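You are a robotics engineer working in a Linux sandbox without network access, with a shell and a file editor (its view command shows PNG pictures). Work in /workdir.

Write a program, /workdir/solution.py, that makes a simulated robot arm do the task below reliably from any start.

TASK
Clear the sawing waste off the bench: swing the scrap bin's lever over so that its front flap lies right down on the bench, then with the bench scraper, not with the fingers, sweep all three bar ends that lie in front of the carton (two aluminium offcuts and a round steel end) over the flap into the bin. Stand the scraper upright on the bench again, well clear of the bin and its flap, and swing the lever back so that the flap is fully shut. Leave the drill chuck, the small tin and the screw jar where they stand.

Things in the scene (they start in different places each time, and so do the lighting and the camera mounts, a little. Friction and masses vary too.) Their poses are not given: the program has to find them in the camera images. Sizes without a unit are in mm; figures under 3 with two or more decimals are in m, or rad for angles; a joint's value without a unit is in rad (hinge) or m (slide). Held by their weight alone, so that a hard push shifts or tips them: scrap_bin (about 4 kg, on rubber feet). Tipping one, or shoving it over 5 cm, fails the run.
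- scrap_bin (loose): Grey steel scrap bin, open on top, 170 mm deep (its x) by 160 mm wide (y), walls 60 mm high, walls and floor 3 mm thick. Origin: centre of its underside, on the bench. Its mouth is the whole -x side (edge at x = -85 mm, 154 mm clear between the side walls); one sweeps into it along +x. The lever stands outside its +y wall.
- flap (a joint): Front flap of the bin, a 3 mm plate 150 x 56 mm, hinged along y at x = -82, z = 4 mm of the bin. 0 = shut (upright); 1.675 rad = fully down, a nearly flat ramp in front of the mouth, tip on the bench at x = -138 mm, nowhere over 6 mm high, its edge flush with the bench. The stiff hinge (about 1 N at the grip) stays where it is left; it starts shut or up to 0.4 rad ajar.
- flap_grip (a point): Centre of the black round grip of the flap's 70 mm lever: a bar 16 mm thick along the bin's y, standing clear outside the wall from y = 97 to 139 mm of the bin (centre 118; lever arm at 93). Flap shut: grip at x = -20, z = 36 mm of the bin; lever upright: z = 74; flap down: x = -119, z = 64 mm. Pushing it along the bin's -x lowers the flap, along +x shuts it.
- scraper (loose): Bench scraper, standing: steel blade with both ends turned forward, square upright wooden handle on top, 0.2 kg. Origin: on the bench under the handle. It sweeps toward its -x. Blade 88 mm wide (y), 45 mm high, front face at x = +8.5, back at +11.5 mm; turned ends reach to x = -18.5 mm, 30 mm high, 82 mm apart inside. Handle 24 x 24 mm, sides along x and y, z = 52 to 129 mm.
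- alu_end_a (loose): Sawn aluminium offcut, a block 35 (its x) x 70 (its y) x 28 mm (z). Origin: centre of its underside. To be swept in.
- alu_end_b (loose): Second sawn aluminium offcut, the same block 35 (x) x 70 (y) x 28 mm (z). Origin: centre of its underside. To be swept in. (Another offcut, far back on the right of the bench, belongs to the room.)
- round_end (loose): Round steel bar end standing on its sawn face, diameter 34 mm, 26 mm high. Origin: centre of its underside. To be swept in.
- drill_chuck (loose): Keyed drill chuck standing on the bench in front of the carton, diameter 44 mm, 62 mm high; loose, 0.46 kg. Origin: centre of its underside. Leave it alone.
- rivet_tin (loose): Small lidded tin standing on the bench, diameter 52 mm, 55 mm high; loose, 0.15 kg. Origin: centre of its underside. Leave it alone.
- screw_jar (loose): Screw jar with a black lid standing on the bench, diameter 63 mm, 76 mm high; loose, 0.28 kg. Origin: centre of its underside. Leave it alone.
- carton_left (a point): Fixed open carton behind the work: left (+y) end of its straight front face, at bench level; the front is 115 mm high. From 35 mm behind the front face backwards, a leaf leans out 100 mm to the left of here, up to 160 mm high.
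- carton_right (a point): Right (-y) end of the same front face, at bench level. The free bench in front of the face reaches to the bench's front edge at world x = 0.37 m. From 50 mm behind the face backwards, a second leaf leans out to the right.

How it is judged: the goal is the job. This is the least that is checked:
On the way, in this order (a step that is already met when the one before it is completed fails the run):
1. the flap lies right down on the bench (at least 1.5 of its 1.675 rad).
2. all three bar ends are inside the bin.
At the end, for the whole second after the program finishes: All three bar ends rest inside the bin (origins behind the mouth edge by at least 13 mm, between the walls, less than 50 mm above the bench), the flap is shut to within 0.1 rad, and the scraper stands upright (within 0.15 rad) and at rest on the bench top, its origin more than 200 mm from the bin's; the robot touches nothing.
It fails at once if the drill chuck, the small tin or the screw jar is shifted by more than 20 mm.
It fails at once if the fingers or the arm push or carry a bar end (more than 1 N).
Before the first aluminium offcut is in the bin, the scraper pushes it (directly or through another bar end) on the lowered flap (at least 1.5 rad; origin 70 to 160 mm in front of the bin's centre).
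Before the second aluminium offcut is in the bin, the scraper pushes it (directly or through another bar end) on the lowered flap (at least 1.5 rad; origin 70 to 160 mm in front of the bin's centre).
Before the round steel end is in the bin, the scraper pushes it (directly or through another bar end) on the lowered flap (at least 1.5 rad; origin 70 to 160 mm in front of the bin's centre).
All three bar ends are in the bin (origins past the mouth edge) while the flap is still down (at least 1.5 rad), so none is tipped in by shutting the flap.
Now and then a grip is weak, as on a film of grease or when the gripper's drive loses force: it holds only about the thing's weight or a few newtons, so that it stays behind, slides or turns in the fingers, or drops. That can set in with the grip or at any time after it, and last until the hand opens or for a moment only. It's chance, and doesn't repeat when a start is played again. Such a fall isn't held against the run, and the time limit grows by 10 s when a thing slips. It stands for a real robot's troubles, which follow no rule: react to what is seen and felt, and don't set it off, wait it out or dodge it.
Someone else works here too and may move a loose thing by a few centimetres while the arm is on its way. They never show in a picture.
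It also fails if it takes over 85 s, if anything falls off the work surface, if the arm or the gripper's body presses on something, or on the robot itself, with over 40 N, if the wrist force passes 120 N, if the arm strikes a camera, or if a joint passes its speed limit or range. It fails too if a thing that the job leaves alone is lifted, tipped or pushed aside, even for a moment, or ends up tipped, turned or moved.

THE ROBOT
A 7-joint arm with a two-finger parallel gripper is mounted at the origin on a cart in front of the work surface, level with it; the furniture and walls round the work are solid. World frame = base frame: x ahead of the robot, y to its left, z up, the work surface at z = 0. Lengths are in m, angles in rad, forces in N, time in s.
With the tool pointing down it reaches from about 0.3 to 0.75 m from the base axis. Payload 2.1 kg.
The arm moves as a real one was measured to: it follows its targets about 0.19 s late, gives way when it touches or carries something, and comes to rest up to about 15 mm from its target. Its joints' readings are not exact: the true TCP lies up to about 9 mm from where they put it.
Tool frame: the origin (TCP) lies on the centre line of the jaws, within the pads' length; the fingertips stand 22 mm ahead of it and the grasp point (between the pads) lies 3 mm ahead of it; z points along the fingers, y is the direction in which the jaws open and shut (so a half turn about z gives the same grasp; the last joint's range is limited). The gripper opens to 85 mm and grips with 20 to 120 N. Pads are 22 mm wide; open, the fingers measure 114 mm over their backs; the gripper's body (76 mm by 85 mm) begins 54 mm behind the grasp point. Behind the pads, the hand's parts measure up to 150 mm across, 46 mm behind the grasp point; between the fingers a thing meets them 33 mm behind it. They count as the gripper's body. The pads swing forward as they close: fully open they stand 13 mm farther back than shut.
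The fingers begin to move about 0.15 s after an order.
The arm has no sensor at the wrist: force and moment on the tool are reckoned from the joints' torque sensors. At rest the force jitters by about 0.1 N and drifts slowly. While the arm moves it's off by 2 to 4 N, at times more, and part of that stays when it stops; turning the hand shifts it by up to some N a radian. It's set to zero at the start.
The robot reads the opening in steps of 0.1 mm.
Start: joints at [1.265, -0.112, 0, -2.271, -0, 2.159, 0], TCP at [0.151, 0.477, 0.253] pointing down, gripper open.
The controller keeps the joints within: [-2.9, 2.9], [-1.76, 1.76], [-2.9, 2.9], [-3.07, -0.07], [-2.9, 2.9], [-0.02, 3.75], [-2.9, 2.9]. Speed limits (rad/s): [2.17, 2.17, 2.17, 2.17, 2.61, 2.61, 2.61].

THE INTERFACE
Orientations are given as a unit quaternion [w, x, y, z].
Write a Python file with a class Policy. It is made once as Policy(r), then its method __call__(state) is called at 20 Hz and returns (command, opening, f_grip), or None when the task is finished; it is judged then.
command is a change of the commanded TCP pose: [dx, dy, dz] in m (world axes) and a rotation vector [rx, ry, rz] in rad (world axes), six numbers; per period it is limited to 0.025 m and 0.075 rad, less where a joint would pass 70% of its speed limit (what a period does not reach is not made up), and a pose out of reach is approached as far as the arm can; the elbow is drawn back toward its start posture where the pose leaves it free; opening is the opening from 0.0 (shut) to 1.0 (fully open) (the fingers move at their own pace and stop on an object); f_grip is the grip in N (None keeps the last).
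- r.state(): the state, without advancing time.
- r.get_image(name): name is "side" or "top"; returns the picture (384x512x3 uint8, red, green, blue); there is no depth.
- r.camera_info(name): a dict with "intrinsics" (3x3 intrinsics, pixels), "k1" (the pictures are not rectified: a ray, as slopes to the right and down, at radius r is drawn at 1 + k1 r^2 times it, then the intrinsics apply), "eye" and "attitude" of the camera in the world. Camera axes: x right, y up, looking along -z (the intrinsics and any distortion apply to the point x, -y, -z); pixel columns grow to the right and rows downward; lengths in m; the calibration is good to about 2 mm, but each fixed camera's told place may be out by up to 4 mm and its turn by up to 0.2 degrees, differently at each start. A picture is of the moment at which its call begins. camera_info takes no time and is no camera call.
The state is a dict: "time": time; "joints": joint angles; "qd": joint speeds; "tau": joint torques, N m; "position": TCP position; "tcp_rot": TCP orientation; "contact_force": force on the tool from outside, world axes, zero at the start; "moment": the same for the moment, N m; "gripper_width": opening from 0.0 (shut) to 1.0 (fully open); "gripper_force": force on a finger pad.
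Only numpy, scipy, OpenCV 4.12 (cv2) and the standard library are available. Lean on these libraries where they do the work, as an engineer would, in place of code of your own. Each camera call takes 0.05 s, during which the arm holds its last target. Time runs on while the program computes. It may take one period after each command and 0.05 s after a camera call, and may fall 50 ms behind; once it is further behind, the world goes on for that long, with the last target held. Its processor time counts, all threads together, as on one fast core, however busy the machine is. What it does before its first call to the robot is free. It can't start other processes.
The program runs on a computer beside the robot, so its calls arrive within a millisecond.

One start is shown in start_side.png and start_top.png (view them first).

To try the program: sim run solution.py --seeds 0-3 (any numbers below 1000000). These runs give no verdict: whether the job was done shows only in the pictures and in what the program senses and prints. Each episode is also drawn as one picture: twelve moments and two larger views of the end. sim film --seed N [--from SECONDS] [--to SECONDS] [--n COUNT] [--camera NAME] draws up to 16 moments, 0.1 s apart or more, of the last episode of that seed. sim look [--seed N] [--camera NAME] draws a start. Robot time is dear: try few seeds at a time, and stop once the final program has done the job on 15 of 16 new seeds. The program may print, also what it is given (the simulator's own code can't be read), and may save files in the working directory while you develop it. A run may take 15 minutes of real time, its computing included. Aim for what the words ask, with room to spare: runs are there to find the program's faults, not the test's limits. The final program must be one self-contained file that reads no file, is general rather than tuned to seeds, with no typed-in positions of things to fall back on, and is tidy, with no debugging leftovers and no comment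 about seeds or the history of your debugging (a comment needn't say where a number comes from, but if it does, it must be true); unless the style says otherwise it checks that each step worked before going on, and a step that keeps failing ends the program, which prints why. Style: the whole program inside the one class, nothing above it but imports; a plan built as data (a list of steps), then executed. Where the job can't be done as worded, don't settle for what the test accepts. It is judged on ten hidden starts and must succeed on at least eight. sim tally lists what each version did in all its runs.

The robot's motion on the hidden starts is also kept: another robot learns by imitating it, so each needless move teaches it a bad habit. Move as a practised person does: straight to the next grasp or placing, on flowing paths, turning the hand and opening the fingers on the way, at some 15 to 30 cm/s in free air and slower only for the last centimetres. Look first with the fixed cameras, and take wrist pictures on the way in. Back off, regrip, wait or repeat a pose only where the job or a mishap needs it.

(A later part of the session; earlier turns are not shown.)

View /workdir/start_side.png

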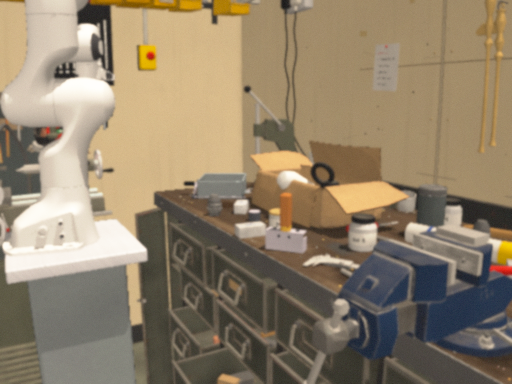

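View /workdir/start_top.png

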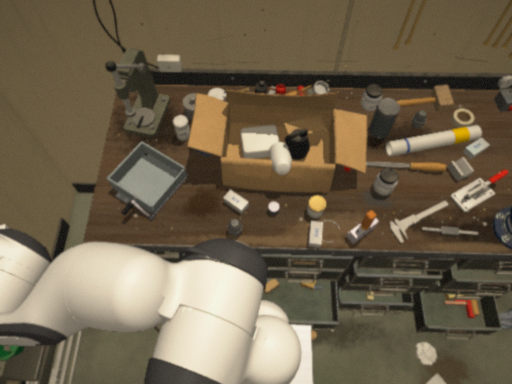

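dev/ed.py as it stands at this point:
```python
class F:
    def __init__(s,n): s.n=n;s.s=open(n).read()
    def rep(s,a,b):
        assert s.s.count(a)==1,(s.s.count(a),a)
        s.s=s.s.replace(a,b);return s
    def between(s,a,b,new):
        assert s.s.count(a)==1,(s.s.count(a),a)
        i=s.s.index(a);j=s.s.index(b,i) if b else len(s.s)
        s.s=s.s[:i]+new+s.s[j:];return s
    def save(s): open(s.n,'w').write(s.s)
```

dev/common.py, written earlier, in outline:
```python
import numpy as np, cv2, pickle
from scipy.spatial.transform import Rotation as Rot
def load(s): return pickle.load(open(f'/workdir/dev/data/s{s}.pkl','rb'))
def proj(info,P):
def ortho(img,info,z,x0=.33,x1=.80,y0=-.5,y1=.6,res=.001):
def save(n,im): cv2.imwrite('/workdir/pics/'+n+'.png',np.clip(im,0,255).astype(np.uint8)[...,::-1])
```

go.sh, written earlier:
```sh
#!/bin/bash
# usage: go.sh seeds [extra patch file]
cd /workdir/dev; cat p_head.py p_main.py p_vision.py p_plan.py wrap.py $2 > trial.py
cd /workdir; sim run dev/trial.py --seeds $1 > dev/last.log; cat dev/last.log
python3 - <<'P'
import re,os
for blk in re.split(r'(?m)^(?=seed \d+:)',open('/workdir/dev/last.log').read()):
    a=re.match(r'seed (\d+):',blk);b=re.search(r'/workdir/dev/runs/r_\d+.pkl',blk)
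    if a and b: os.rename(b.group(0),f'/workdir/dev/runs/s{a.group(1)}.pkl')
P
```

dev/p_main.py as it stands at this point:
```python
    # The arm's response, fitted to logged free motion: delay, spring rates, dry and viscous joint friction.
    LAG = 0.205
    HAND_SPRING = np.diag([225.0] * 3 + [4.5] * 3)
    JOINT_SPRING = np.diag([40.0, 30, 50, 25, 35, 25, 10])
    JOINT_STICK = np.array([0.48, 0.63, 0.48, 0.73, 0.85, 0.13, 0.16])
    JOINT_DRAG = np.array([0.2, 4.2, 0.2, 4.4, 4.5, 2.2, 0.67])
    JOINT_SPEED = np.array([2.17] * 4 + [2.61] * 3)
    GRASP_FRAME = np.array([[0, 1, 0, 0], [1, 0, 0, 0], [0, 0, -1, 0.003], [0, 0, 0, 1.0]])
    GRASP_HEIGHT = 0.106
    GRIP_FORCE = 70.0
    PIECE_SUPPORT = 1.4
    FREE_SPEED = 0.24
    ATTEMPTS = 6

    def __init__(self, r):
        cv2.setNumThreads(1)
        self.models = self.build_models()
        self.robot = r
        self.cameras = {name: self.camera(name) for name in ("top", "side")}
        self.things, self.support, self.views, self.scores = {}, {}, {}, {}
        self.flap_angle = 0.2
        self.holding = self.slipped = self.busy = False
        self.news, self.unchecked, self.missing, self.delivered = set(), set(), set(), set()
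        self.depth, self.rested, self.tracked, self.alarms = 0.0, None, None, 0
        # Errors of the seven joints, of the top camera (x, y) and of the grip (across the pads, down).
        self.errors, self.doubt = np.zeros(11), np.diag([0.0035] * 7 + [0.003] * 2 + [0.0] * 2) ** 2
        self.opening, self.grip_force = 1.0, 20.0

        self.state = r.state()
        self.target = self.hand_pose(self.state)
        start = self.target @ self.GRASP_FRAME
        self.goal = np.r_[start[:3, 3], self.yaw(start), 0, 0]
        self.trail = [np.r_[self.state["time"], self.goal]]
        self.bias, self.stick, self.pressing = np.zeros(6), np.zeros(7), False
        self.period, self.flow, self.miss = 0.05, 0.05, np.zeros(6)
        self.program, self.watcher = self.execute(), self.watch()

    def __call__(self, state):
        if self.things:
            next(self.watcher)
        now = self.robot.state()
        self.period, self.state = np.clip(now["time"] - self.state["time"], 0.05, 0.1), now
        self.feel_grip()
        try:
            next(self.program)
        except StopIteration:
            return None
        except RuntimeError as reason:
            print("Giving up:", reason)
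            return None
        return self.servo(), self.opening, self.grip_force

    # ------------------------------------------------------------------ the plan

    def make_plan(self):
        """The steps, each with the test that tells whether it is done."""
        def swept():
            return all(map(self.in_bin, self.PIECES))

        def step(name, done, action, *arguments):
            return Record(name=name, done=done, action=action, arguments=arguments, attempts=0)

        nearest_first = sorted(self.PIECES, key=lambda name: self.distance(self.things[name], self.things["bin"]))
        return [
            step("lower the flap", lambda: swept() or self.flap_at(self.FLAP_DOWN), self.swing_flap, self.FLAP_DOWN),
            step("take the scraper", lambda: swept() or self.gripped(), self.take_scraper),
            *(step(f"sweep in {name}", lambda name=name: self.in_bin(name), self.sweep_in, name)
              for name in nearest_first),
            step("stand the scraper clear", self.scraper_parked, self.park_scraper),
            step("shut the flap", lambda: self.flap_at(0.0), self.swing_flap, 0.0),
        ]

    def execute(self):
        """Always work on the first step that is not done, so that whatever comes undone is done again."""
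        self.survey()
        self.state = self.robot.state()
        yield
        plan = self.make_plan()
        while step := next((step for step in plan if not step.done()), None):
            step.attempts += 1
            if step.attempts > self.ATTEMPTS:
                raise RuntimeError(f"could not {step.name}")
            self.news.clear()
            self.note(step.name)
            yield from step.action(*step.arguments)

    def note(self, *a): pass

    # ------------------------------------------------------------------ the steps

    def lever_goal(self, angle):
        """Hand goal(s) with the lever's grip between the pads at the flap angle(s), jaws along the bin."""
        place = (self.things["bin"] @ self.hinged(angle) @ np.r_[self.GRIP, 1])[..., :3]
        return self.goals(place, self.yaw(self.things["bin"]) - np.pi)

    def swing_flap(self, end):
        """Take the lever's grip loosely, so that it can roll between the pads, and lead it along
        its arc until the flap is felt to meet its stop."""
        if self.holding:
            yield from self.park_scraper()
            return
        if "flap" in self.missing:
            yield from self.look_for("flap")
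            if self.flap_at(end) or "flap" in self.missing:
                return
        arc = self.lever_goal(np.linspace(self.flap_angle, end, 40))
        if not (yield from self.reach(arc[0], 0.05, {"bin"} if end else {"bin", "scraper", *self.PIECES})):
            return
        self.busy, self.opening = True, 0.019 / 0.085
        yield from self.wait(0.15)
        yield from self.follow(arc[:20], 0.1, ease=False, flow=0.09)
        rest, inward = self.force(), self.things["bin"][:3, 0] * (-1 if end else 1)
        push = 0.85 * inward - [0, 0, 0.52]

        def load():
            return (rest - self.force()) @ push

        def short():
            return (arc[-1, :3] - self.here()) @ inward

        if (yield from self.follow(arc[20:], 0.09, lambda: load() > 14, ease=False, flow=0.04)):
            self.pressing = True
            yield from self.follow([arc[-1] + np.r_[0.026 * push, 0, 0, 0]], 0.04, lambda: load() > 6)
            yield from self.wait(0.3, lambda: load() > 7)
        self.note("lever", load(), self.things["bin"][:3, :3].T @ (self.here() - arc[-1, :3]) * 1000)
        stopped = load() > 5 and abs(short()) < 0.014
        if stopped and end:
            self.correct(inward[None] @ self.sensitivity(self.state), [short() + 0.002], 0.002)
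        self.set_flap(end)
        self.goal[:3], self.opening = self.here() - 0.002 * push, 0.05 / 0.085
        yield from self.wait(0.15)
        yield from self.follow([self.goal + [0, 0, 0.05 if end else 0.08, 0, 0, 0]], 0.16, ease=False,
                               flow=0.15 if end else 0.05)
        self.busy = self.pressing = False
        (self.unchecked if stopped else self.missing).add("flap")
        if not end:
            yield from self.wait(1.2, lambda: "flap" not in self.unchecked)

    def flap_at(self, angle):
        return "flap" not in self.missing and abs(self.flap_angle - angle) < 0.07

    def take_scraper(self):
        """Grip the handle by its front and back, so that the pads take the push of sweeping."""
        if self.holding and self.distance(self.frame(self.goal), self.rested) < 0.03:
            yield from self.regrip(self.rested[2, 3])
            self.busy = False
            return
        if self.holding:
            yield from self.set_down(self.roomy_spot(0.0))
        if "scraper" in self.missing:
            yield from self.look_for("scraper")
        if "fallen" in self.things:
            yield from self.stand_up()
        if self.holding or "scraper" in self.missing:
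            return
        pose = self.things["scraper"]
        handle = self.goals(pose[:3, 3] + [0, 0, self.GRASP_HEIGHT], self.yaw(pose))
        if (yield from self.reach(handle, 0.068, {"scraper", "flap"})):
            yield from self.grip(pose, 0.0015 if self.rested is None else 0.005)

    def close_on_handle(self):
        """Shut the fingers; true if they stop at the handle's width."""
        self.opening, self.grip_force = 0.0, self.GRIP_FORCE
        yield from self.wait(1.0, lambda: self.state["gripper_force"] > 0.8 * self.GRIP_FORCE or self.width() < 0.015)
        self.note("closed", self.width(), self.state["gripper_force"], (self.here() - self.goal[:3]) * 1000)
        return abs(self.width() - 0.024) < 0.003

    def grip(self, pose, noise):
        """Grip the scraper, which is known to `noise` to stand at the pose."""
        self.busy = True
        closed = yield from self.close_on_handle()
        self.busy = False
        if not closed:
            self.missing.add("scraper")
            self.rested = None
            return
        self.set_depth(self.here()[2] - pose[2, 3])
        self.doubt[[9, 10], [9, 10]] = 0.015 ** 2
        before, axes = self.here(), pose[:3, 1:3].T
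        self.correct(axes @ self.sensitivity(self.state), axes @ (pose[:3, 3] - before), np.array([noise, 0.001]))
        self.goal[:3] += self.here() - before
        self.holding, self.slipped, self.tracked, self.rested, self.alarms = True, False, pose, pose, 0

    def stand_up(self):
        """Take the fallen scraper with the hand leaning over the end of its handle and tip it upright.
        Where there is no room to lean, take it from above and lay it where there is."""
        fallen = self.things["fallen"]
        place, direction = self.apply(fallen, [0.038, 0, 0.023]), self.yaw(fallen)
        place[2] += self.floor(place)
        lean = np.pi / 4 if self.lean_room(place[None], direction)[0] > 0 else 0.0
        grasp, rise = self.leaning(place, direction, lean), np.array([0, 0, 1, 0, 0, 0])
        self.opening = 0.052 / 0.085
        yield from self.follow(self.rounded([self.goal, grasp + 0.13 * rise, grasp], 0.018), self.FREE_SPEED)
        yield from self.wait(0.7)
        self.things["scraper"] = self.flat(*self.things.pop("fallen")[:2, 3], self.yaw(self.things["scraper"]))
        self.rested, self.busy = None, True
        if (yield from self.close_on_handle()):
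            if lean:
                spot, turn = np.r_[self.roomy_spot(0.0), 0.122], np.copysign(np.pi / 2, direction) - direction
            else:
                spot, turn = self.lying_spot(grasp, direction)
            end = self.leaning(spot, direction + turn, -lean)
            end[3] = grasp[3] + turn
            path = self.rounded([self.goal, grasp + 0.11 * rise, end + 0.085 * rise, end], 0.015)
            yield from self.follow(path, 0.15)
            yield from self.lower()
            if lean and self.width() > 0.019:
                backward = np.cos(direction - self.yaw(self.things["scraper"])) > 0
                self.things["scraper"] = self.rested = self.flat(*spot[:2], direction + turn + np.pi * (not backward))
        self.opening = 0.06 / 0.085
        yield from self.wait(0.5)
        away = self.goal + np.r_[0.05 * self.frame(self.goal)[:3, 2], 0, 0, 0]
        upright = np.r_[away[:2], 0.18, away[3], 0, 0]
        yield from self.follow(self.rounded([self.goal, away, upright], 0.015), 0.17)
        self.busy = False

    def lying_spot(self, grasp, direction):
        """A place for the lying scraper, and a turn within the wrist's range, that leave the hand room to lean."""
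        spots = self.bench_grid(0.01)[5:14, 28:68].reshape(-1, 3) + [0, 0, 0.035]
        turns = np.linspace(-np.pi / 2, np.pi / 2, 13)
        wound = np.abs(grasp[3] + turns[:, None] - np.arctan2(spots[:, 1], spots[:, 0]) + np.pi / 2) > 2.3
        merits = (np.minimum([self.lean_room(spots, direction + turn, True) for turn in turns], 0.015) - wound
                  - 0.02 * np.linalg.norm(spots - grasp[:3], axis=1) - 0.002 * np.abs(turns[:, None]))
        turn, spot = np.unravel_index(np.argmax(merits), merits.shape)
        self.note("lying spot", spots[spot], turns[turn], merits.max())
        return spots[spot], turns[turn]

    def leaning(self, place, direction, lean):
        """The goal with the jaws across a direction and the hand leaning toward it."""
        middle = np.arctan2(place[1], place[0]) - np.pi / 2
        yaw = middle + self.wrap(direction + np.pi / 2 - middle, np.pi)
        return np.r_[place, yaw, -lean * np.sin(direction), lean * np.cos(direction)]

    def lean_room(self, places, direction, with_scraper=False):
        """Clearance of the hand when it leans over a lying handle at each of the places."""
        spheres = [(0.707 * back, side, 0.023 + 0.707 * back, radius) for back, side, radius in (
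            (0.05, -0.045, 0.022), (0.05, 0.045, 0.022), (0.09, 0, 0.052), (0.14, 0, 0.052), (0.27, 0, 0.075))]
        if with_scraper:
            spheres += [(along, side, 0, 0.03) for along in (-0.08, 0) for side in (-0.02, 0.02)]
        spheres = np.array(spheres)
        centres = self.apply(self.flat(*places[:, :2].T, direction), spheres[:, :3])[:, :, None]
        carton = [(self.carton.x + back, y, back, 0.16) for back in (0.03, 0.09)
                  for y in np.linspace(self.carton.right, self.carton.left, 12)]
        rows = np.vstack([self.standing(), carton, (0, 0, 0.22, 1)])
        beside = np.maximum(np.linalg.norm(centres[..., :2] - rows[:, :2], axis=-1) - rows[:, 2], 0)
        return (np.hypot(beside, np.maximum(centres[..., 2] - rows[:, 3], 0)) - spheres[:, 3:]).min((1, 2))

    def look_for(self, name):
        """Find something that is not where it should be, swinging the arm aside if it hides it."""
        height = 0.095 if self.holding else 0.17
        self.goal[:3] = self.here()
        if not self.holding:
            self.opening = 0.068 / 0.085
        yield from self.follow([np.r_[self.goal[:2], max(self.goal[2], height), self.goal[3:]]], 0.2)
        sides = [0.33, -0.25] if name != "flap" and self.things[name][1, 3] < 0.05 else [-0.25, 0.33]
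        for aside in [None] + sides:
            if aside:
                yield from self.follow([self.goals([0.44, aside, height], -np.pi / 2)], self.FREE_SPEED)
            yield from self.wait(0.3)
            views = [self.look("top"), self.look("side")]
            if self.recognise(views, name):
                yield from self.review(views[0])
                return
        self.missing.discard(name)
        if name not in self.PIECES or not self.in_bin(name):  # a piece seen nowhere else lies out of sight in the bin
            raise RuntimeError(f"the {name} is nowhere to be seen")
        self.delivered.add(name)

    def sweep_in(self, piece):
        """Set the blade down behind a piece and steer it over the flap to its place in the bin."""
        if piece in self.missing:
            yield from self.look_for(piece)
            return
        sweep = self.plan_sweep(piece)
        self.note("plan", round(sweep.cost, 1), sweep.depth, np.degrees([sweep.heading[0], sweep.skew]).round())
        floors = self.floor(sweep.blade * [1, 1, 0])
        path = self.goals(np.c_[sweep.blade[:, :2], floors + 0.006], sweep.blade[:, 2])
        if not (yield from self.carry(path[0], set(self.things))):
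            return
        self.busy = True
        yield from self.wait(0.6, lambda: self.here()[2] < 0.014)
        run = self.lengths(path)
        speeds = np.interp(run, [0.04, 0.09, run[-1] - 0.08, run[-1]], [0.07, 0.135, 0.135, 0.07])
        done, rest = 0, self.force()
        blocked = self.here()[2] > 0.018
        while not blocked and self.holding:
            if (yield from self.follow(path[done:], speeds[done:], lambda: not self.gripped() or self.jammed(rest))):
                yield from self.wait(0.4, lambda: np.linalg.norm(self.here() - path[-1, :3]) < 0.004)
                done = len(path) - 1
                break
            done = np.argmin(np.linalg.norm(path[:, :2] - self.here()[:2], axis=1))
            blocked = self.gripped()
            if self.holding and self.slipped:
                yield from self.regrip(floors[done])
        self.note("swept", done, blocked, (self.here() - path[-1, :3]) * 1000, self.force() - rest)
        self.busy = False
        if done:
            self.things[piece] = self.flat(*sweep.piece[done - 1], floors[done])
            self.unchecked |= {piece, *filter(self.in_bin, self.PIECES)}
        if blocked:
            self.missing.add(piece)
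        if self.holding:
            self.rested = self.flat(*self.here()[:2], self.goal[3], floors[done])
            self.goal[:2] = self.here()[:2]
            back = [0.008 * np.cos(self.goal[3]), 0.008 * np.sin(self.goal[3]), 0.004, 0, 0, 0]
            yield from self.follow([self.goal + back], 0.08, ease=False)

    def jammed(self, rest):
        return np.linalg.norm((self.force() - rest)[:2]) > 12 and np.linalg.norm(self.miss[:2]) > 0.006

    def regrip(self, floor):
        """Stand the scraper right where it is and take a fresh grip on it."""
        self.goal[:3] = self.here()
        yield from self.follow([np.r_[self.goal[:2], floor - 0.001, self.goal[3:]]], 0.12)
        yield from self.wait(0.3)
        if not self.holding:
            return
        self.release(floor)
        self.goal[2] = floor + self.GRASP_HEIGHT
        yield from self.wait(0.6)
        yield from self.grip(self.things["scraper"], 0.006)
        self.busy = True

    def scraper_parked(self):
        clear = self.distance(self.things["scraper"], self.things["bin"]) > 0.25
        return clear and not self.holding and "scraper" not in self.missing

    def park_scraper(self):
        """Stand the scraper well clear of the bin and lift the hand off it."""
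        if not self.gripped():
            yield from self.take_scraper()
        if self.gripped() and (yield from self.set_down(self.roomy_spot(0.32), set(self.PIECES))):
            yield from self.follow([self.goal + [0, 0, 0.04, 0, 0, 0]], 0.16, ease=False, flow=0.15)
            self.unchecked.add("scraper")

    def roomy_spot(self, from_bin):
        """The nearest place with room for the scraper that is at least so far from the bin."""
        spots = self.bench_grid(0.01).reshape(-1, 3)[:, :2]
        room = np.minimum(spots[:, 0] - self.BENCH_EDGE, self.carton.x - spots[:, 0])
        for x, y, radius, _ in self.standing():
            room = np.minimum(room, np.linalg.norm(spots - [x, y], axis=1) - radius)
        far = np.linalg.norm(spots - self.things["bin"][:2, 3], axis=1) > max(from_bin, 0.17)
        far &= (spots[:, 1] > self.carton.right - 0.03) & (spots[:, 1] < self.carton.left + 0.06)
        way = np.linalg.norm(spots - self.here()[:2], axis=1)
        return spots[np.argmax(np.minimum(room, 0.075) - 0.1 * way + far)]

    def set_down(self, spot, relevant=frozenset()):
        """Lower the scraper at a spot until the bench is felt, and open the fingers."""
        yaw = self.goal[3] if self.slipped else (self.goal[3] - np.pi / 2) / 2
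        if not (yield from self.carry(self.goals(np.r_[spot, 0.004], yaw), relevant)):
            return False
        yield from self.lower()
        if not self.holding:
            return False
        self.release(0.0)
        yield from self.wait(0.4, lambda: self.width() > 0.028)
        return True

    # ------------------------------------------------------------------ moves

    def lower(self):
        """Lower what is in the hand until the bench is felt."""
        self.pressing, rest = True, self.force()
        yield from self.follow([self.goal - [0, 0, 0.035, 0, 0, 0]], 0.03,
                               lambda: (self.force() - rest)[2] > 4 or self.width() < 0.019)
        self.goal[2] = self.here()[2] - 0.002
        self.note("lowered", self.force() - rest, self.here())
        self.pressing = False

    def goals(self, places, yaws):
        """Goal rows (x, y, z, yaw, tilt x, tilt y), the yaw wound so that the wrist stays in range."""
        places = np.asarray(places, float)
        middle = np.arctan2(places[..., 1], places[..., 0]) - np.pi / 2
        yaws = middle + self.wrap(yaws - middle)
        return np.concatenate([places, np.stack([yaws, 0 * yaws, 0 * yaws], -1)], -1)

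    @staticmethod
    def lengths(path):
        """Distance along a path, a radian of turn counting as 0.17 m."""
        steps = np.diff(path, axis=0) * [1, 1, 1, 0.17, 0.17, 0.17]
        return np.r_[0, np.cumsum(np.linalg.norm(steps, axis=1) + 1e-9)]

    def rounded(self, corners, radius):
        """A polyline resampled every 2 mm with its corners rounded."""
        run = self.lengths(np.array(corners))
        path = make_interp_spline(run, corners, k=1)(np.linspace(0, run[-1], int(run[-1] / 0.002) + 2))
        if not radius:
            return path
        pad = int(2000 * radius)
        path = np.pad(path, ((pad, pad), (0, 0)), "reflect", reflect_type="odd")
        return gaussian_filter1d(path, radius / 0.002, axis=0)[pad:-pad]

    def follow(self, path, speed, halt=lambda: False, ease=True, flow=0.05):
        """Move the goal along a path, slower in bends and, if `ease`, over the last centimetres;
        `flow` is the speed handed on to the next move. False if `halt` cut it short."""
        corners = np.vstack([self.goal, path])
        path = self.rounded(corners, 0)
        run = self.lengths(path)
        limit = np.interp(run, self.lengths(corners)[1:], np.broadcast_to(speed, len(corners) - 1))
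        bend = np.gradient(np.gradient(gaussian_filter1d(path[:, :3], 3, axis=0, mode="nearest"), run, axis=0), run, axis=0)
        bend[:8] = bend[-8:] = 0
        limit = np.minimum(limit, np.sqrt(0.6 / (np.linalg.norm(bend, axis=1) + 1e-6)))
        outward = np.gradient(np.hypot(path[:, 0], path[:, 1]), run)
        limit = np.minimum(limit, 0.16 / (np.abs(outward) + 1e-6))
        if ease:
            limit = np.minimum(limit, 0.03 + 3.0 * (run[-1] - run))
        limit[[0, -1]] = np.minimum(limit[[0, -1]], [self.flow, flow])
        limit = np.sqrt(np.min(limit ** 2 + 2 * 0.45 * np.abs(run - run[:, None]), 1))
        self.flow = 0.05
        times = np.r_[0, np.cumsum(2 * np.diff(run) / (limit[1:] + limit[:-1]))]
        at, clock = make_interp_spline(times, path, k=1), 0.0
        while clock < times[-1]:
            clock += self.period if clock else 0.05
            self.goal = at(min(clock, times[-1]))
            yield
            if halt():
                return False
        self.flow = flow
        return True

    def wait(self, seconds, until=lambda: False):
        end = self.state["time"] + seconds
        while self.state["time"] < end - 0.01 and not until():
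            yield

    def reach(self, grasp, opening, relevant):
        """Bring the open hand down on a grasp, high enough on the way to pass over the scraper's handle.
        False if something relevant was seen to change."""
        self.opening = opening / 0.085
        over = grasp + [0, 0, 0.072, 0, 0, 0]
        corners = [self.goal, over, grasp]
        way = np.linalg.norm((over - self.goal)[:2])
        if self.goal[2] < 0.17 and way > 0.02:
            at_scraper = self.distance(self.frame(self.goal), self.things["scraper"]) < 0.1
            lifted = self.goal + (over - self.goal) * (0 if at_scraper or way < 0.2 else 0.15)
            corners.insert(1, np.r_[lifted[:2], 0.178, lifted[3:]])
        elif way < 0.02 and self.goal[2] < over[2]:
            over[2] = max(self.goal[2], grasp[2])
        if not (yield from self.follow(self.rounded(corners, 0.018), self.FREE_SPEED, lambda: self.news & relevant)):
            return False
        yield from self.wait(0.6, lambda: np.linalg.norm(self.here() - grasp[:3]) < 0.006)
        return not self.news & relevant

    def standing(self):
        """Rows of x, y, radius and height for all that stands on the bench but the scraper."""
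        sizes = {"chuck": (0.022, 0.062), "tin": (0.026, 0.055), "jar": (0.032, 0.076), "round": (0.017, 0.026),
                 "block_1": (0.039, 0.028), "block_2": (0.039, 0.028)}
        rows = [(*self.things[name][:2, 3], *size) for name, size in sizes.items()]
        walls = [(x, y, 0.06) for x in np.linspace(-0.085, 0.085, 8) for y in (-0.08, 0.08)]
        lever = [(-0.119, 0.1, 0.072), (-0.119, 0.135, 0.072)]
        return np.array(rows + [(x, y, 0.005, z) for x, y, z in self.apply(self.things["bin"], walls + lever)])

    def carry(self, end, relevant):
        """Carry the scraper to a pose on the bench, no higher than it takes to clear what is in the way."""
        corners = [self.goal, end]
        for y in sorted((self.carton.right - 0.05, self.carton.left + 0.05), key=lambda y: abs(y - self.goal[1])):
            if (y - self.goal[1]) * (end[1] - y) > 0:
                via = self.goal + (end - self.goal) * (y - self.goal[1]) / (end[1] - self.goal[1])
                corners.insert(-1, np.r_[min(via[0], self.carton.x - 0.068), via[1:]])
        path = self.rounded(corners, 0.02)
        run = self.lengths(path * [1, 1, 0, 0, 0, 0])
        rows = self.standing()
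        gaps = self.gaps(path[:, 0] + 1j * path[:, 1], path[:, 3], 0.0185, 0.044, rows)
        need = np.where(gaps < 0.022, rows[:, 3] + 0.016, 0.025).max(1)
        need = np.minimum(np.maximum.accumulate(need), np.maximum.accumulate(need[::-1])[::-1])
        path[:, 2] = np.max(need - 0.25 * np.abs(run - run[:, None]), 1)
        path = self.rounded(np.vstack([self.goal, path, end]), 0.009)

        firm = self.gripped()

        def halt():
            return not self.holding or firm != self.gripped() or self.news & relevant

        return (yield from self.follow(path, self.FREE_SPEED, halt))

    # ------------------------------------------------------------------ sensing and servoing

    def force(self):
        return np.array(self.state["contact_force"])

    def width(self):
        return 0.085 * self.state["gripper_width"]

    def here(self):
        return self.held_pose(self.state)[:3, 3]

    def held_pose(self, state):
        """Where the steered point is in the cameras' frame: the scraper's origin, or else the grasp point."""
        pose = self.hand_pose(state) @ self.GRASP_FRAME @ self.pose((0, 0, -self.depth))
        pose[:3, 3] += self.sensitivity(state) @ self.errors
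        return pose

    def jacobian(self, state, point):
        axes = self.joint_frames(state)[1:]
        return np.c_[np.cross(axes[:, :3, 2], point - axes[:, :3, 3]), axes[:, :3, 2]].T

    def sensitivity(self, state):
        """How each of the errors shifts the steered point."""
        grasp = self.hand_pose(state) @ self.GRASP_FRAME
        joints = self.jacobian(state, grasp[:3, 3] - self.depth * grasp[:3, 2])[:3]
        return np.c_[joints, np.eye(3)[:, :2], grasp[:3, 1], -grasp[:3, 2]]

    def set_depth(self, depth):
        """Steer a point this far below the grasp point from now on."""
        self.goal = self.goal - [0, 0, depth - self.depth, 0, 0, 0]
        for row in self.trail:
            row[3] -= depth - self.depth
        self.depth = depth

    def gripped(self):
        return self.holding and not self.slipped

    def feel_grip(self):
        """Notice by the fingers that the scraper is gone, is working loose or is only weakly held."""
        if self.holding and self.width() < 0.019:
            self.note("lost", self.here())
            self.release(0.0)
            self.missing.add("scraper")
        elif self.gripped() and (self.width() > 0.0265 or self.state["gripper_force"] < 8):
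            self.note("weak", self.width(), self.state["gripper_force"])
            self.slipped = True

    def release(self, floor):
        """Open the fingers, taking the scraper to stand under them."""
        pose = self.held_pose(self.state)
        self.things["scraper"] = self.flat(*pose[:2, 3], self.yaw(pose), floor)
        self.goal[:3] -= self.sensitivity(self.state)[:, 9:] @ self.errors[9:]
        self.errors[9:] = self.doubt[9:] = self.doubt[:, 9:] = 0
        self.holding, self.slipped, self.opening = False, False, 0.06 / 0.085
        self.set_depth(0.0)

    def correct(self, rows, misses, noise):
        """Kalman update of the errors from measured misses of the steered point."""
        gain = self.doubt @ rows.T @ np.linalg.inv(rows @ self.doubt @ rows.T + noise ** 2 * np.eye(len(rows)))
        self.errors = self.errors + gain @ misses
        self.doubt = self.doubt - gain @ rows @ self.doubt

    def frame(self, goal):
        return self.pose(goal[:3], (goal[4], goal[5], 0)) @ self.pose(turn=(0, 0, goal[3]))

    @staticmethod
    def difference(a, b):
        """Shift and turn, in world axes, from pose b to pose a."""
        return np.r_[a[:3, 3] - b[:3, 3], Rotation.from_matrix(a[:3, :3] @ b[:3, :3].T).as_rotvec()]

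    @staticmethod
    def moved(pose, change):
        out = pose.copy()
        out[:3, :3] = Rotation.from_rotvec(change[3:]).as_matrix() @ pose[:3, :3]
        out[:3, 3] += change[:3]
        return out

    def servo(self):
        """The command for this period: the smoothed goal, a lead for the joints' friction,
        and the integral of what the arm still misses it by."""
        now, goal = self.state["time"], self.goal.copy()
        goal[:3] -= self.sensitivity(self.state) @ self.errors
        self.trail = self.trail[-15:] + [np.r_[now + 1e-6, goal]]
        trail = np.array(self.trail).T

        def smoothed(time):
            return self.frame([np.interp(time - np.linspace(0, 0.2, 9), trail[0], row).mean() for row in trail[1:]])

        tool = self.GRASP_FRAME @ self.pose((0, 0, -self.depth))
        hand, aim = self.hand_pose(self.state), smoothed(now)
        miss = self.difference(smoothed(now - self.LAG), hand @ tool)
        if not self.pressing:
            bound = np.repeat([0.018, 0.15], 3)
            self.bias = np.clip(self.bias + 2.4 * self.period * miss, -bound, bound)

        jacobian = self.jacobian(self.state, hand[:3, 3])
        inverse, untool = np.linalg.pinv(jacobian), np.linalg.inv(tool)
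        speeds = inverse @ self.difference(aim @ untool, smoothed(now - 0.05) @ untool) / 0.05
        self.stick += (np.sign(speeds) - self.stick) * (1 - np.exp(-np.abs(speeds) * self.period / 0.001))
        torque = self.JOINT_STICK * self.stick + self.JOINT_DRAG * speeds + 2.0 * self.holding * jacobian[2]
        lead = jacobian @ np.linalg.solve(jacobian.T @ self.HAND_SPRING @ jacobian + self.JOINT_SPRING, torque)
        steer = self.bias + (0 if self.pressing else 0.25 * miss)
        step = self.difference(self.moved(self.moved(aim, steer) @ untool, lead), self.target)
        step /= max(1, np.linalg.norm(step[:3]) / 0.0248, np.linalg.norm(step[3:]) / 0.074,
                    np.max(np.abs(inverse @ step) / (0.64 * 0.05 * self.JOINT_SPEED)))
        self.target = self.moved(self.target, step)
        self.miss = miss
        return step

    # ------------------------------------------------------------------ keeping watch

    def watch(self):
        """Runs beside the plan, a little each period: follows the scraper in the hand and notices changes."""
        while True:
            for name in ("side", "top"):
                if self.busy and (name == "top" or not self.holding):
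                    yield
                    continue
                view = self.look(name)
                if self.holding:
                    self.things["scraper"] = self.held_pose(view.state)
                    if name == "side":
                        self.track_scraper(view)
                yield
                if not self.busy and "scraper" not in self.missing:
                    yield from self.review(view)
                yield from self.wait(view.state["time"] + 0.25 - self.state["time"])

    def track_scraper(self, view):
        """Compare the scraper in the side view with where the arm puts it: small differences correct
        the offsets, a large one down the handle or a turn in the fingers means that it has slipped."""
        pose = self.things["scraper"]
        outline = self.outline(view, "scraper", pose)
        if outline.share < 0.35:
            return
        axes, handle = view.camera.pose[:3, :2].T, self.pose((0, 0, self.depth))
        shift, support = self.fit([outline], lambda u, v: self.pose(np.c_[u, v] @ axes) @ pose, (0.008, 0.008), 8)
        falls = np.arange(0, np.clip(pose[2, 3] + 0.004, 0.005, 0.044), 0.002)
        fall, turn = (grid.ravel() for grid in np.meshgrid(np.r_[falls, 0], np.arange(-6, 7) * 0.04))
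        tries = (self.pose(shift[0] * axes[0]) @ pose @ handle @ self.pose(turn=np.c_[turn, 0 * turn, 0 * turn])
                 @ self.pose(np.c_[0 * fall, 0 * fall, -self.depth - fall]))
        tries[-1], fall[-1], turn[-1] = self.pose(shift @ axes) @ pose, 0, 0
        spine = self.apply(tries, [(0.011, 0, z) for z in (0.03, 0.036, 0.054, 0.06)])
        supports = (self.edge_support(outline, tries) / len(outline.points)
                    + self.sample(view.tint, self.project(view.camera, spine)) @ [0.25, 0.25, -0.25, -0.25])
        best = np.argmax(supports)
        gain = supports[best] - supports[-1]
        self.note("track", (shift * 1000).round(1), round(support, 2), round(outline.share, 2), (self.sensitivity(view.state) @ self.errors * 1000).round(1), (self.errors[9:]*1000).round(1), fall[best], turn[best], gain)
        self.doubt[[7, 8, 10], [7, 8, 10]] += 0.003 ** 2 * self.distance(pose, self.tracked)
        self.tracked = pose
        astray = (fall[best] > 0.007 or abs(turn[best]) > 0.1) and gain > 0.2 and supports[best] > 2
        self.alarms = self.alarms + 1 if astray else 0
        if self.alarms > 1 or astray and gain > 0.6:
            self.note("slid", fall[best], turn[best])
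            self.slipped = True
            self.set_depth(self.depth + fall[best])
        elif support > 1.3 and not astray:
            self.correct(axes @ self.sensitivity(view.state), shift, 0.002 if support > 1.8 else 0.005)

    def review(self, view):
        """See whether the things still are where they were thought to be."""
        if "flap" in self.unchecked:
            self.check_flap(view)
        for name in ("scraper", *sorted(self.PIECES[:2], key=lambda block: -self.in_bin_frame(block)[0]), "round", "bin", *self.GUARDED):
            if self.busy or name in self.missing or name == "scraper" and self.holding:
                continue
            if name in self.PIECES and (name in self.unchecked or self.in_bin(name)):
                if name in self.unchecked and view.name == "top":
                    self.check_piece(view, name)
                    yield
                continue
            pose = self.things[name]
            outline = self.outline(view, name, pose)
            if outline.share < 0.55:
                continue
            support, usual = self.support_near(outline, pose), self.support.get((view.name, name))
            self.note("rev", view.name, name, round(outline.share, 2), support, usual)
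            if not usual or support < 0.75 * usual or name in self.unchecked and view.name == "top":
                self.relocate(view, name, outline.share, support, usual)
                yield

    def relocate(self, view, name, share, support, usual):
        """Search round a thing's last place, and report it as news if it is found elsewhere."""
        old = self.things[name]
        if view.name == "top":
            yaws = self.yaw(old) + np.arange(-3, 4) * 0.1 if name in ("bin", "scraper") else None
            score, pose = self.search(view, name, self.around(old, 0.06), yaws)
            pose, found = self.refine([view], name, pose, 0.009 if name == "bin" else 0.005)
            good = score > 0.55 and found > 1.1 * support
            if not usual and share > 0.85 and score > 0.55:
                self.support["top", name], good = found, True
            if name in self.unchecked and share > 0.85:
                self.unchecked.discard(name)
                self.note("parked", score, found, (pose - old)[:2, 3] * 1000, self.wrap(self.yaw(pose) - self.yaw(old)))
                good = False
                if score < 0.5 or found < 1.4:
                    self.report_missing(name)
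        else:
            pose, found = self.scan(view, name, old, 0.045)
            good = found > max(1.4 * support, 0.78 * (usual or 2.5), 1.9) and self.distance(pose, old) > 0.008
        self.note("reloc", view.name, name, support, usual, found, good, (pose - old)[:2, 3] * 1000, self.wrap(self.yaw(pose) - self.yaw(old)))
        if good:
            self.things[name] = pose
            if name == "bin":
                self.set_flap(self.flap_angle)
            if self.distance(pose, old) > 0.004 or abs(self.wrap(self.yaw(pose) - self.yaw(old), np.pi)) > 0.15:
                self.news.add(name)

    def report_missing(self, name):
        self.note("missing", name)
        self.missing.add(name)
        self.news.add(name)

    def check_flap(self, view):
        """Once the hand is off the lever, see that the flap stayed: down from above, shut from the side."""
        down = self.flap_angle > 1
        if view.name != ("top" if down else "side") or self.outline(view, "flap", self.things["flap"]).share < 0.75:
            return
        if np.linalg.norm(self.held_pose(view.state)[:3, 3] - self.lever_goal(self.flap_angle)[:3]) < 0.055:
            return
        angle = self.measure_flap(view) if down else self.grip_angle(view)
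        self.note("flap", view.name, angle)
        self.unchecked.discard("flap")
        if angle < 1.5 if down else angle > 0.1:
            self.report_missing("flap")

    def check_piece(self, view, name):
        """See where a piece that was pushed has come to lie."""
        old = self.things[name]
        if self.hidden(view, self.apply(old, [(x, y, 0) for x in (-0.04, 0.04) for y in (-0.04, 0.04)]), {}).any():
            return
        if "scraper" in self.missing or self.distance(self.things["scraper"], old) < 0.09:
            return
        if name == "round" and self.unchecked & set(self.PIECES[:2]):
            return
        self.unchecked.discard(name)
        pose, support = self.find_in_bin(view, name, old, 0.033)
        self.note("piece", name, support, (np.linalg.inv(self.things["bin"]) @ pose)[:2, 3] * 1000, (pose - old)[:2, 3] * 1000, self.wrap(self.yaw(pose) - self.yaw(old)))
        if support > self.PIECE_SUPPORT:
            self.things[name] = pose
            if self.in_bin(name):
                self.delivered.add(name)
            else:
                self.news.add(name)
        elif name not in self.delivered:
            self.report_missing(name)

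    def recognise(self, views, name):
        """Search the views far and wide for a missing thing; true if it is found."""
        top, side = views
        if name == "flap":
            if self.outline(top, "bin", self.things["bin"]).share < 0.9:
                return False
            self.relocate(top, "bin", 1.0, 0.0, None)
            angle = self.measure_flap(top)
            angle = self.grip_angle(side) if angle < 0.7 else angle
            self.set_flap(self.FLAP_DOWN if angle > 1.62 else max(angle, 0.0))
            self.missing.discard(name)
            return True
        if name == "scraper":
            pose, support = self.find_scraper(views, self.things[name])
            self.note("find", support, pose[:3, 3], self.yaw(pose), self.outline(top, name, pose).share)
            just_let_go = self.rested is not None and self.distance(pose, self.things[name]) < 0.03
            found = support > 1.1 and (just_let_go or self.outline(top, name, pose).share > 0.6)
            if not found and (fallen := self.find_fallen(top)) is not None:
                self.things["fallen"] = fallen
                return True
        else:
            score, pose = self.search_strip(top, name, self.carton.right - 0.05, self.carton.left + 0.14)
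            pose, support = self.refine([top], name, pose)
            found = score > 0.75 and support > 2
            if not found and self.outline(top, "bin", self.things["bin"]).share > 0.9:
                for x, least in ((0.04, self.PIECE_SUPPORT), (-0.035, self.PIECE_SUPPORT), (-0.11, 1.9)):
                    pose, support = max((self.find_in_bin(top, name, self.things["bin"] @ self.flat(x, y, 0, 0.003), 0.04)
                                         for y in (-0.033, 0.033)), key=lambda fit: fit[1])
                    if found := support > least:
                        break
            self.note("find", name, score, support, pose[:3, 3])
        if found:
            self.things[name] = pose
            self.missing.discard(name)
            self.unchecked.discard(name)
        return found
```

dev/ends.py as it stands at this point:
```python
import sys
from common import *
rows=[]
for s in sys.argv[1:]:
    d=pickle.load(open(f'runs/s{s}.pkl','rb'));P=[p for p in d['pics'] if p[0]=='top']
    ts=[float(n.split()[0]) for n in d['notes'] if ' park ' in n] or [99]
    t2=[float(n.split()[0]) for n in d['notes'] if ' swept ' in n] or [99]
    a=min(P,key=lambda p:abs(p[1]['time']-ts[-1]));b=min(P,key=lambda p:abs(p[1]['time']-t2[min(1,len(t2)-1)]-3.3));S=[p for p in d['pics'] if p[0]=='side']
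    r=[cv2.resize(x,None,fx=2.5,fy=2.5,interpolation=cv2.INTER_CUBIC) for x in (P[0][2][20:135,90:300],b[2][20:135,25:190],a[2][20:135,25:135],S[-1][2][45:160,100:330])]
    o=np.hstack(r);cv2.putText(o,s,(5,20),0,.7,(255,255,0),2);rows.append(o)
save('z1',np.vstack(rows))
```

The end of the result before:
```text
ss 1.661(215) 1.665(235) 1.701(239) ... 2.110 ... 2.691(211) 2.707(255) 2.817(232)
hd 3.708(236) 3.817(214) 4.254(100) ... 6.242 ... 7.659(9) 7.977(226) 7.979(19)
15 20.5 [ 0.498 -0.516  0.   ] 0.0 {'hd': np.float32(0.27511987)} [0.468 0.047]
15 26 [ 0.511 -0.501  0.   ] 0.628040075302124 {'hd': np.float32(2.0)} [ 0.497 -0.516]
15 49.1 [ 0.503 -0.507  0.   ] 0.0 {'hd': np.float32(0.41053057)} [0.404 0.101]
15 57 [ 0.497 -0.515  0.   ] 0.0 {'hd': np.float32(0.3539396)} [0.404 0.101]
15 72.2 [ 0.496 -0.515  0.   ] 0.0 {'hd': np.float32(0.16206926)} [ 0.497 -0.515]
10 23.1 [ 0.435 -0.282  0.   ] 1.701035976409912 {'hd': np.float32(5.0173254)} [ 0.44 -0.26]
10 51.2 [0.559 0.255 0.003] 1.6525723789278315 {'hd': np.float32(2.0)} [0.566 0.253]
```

```bash
cd /workdir/dev && python3 - <<'E'
from ed import F
F('p_main.py').rep('''self.things["scraper"] = self.rested = self.flat(*spot[:2], direction + turn + np.pi * (not backward))''','''stood = self.flat(*spot[:2], direction + turn) @ self.flat(0.012, 0, 0 if backward else np.pi)
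                self.things["scraper"] = self.rested = stood''').save()
E
./go.sh 15 f.py | grep -v -E "pkl|drawn"; python3 replay.py 15
```

```text
seed 15: ran (34.12 s, 1.42 s of it while the program computed)
  peaks (forces smoothed over 0.04 s; joint_speed as a share of its limit): {'wrist_N': 12.77, 'joint_speed': 0.49}
  printed:
    0.77 lower the flap
    2.87 reloc top chuck 1.433 None 1.535 True [ 1.809 -0.139] -0.0
    5.77 lever 7.038 [1.724 0.991 0.108]
    6.32 take the scraper
    8.52 flap top 1.69
    10.67 closed 0.023 68.406 [ 0.086 -1.459 -2.353]
    10.67 sweep in block_1
    10.67 plan 3.7 0.035 [96. -2.]
    10.92 weak 0.024 7.992
    10.92 take the scraper
    12.47 closed 0.023 68.452 [-0.977  0.688 -2.112]
    12.47 sweep in block_1
    12.47 plan 3.7 0.035 [96. -2.]
    13.02 FAULT on [ 0.436 -0.313  0.034]
    13.47 FAULT off
    13.82 lost [ 0.461 -0.177  0.072]
    13.82 take the scraper
    14.17 find 0.0 [ 0.469 -0.173  0.   ] -1.064 0.0
    14.17 fallen 0.488 2.726 [ 0.472 -0.344  0.   ] -1.192 -2.137
    18.12 closed 0.023 69.056 [ 1.058 -2.223 -1.358]
    18.12 lying spot [0.42  0.17  0.035] 1.571 -0.009
    24.64 lowered [-7.757 -1.752 26.922] [0.421 0.17  0.021]
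    26.49 take the scraper
    26.94 find 0.0 [ 0.507 -0.514  0.   ] -2.029 1.0
    26.94 fallen 0.183 1.35 [ 0.478 -0.43   0.   ] 0.445 0.723
    26.94 fallen 0.248 2.908 [0.629 0.361 0.   ] -2.35 1.705
    28.84 find 0.0 [ 0.507 -0.512  0.   ] -2.03 1.0
    28.84 fallen 0.18 1.316 [ 0.48  -0.431  0.   ] 0.396 0.519
    28.84 fallen 0.118 0.708 [0.566 0.197 0.   ] 0.727 0.681
    32.47 find 0.0 [ 0.471 -0.208  0.   ] 2.032 0.0
    32.47 fallen 0.221 1.163 [0.561 0.199 0.   ] -0.955 0.003
    32.47 fallen 0.215 1.079 [0.477 0.203 0.   ] -2.311 -0.009
    Giving up: the scraper is nowhere to be seen
1 run
15  chuck 1.9(3-18) 1.2(0-33) tin 0.5(0-31) 0.1(0-33) jar 4.8(0-32) 4.2(0-33)
```

```bash
cd /workdir/dev && python3 - <<'E'
import pickle
from common import *
ims=[]
for s,L in ((15,'t14.1 s14.1 s17.3 s26.6 t28.8 t32.4'),):
  d=pickle.load(open(f'runs/s{s}.pkl','rb'))
  for a in L.split():
    cam='top' if a[0]=='t' else 'side';t=float(a[1:])
    q=min([q for q in d['pics'] if q[0]==cam],key=lambda q:abs(q[1]['time']-t));o=cv2.resize(q[2][:,:380],None,fx=1.65,fy=1.65);cv2.putText(o,'%d %.1f'%(s,q[1]['time']),(5,20),0,.6,(255,255,0),2);ims.append(o)
save('z1',np.vstack([np.hstack(ims[i:i+3]) for i in range(0,6,3)]))
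for l in d['log'][::8]:
    if 17<l['state']['time']<27: print(round(l['state']['time'],1),l['goal'].round(2),(l['miss']*1000).round(0),np.round(l['state']['contact_force']),np.round(l['state']['joints'],1),round(l['state']['gripper_width']*85,1))
print([ (round(l['state']['time'],2),round(l['state']['gripper_force'],1),round(l['state']['gripper_width']*85,1)) for l in d['log'] if 10.5<l['state']['time']<12.6])
E
cd ..; sim film --seed 15 --from 22.5 --to 27 --n 12 --camera side
```

View /workdir/pics/z1.png

```text
17.1 [ 0.49 -0.38  0.02 -2.76  0.    0.  ] [ 1. -2. -1. -8. -7.  2.] [-3. -1.  4.] [-0.5  0.6 -0.1 -1.9  0.1  2.5  0.5] 52.0
17.6 [ 0.49 -0.38  0.02 -2.76  0.    0.  ] [-1. -1. -1. -9.  4.  4.] [-3. -1.  3.] [-0.6  0.6 -0.1 -1.9  0.1  2.5  0.5] 52.0
18.0 [ 0.49 -0.38  0.02 -2.76  0.    0.  ] [-2.  1.  1. -6.  9.  5.] [-1. -2.  2.] [-0.6  0.6 -0.1 -1.9  0.1  2.5  0.5] 31.4
18.5 [ 0.49 -0.38  0.07 -2.76  0.    0.  ] [ -2.   4.   7.  18.  -3. -10.] [-2. -3. -1.] [-0.6  0.6 -0.1 -1.9  0.1  2.5  0.5] 22.5
18.9 [ 0.48 -0.37  0.13 -2.75  0.    0.  ] [-4.  1.  0. 11. -4. -5.] [-1. -3. -1.] [-0.6  0.5 -0.1 -1.9  0.1  2.4  0.5] 22.5
19.3 [ 0.48 -0.32  0.13 -2.61  0.    0.  ] [ 1.  2. -3. 10.  4.  6.] [-2. -4. -0.] [-0.6  0.4 -0.1 -2.   0.   2.3  0.5] 22.5
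19.7 [ 0.47 -0.27  0.13 -2.45  0.    0.  ] [ 2. -1.  2. -4. -4.  6.] [-1. -3. -0.] [-0.6  0.3 -0.  -2.1  0.   2.4  0.4] 22.5
20.1 [ 0.47 -0.22  0.13 -2.3   0.    0.  ] [ 0. -0. -0. -2. -1.  2.] [-0. -3. -1.] [-0.5  0.2  0.  -2.2 -0.   2.4  0.3] 22.5
20.5 [ 0.46 -0.16  0.13 -2.15  0.    0.  ] [ 1. -0. -0. -2. -1.  1.] [ 0. -5.  1.] [-0.5  0.1  0.1 -2.3 -0.   2.5  0.3] 22.5
20.9 [ 0.45 -0.11  0.13 -1.99  0.    0.  ] [ 1.  0. -0. -0. -1.  2.] [-2. -4.  0.] [-0.4  0.1  0.1 -2.4 -0.   2.5  0.2] 22.5
21.3 [ 0.45 -0.06  0.13 -1.84  0.    0.  ] [ 1.  3. -0.  3. -1.  8.] [ 1. -4.  1.] [-0.4  0.   0.1 -2.5 -0.   2.5  0.2] 22.5
21.7 [ 0.44 -0.    0.12 -1.68  0.    0.  ] [ 0.  0. -0.  1. -1.  3.] [-1. -3. -1.] [-0.3 -0.   0.2 -2.5  0.   2.5  0.1] 22.5
22.1 [ 0.43  0.05  0.12 -1.53  0.    0.  ] [-0.  1.  0.  1. -1.  1.] [ 0. -4. -0.] [-0.2 -0.   0.2 -2.6  0.   2.5  0.1] 22.5
22.5 [ 0.43  0.1   0.12 -1.38  0.    0.  ] [-0.  0. -0.  2. -1.  0.] [-0. -1.  1.] [-0.1 -0.1  0.2 -2.6  0.   2.5  0. ] 22.5
22.9 [ 0.42  0.16  0.12 -1.23  0.    0.  ] [ 1.  2. -1.  1. -1.  1.] [ 1. -2.  0.] [ 0.  -0.   0.3 -2.6  0.   2.5  0. ] 22.5
23.3 [ 0.42  0.17  0.07 -1.19  0.    0.  ] [ -0.  -4.  -1.   1.   6. -16.] [-0. -1.  2.] [ 0.1  0.   0.3 -2.5 -0.   2.6 -0. ] 22.5
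23.7 [ 0.42  0.17  0.04 -1.19  0.    0.  ] [  1.   2.   3.  -1.  -0. -10.] [ 2. -1. -1.] [ 0.1  0.2  0.2 -2.5 -0.1  2.7  0. ] 22.5
24.1 [ 0.42  0.17  0.03 -1.19  0.    0.  ] [  0.  -1.   1.  -3. -10.  -1.] [ 0. -1. -1.] [ 0.2  0.2  0.2 -2.5 -0.1  2.7  0.1] 22.5
24.5 [ 0.42  0.17  0.02 -1.19  0.    0.  ] [-1. -0. -1. -3. -9.  0.] [-1. -1.  0.] [ 0.2  0.3  0.2 -2.5 -0.1  2.8  0.1] 22.5
24.9 [ 0.42  0.17  0.02 -1.19  0.    0.  ] [-1. -1. -5. -1. -5. -0.] [-1.  0.  0.] [ 0.2  0.3  0.1 -2.5 -0.1  2.8  0.1] 35.8
25.3 [ 0.42  0.17  0.04 -1.19  0.    0.  ] [-1.  1. -1. -2. -2.  3.] [1. 1. 0.] [ 0.2  0.3  0.1 -2.5 -0.1  2.8  0.1] 60.0
25.7 [ 0.42  0.17  0.1  -1.19  0.    0.  ] [-3.  1.  6. -0.  3. 18.] [-0. -0. -1.] [ 0.2  0.2  0.1 -2.5 -0.1  2.7  0.1] 60.0
26.1 [ 0.42  0.17  0.16 -1.19  0.    0.  ] [-0.  0. -4.  5.  5.  6.] [-1. -0.  1.] [ 0.3 -0.   0.1 -2.5 -0.   2.5  0. ] 60.0
26.5 [ 0.42  0.17  0.17 -1.19  0.    0.  ] [-0. -1.  0.  2.  8. -4.] [-0. -2.  1.] [ 0.3 -0.1  0.1 -2.5  0.   2.4 -0. ] 60.0
[(10.52, 0.1, 40.1), (10.57, 0.3, 32.4), (10.62, 11.3, 25.0), (10.67, 68.4, 23.1), (10.77, 68.4, 23.1), (10.82, 68.8, 23.1), (10.87, 28.8, 23.6), (10.92, 8.0, 23.9), (10.97, 6.3, 23.9), (11.07, 5.0, 23.9), (11.12, 4.5, 23.9), (11.17, 4.6, 23.9), (11.22, 4.9, 23.9), (11.27, 6.0, 23.9), (11.37, 6.5, 23.9), (11.42, 6.4, 23.9), (11.47, 6.5, 23.9), (11.52, 6.4, 23.9), (11.57, 6.4, 23.9), (11.67, 0.0, 37.0), (11.72, 0.0, 44.5), (11.77, 0.0, 51.9), (11.82, 0.0, 58.9), (11.87, 0.0, 60.0), (11.97, 0.0, 60.0), (12.02, 0.0, 60.0), (12.07, 0.0, 60.0), (12.12, 0.0, 60.0), (12.17, 0.0, 60.0), (12.22, 0.0, 54.2), (12.27, 0.0, 46.8), (12.32, 0.0, 39.5), (12.37, 0.0, 32.0), (12.42, 8.3, 24.5), (12.47, 68.5, 23.1), (12.57, 68.5, 23.1)]
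picture: /workdir/pics/part_4_15.png
```

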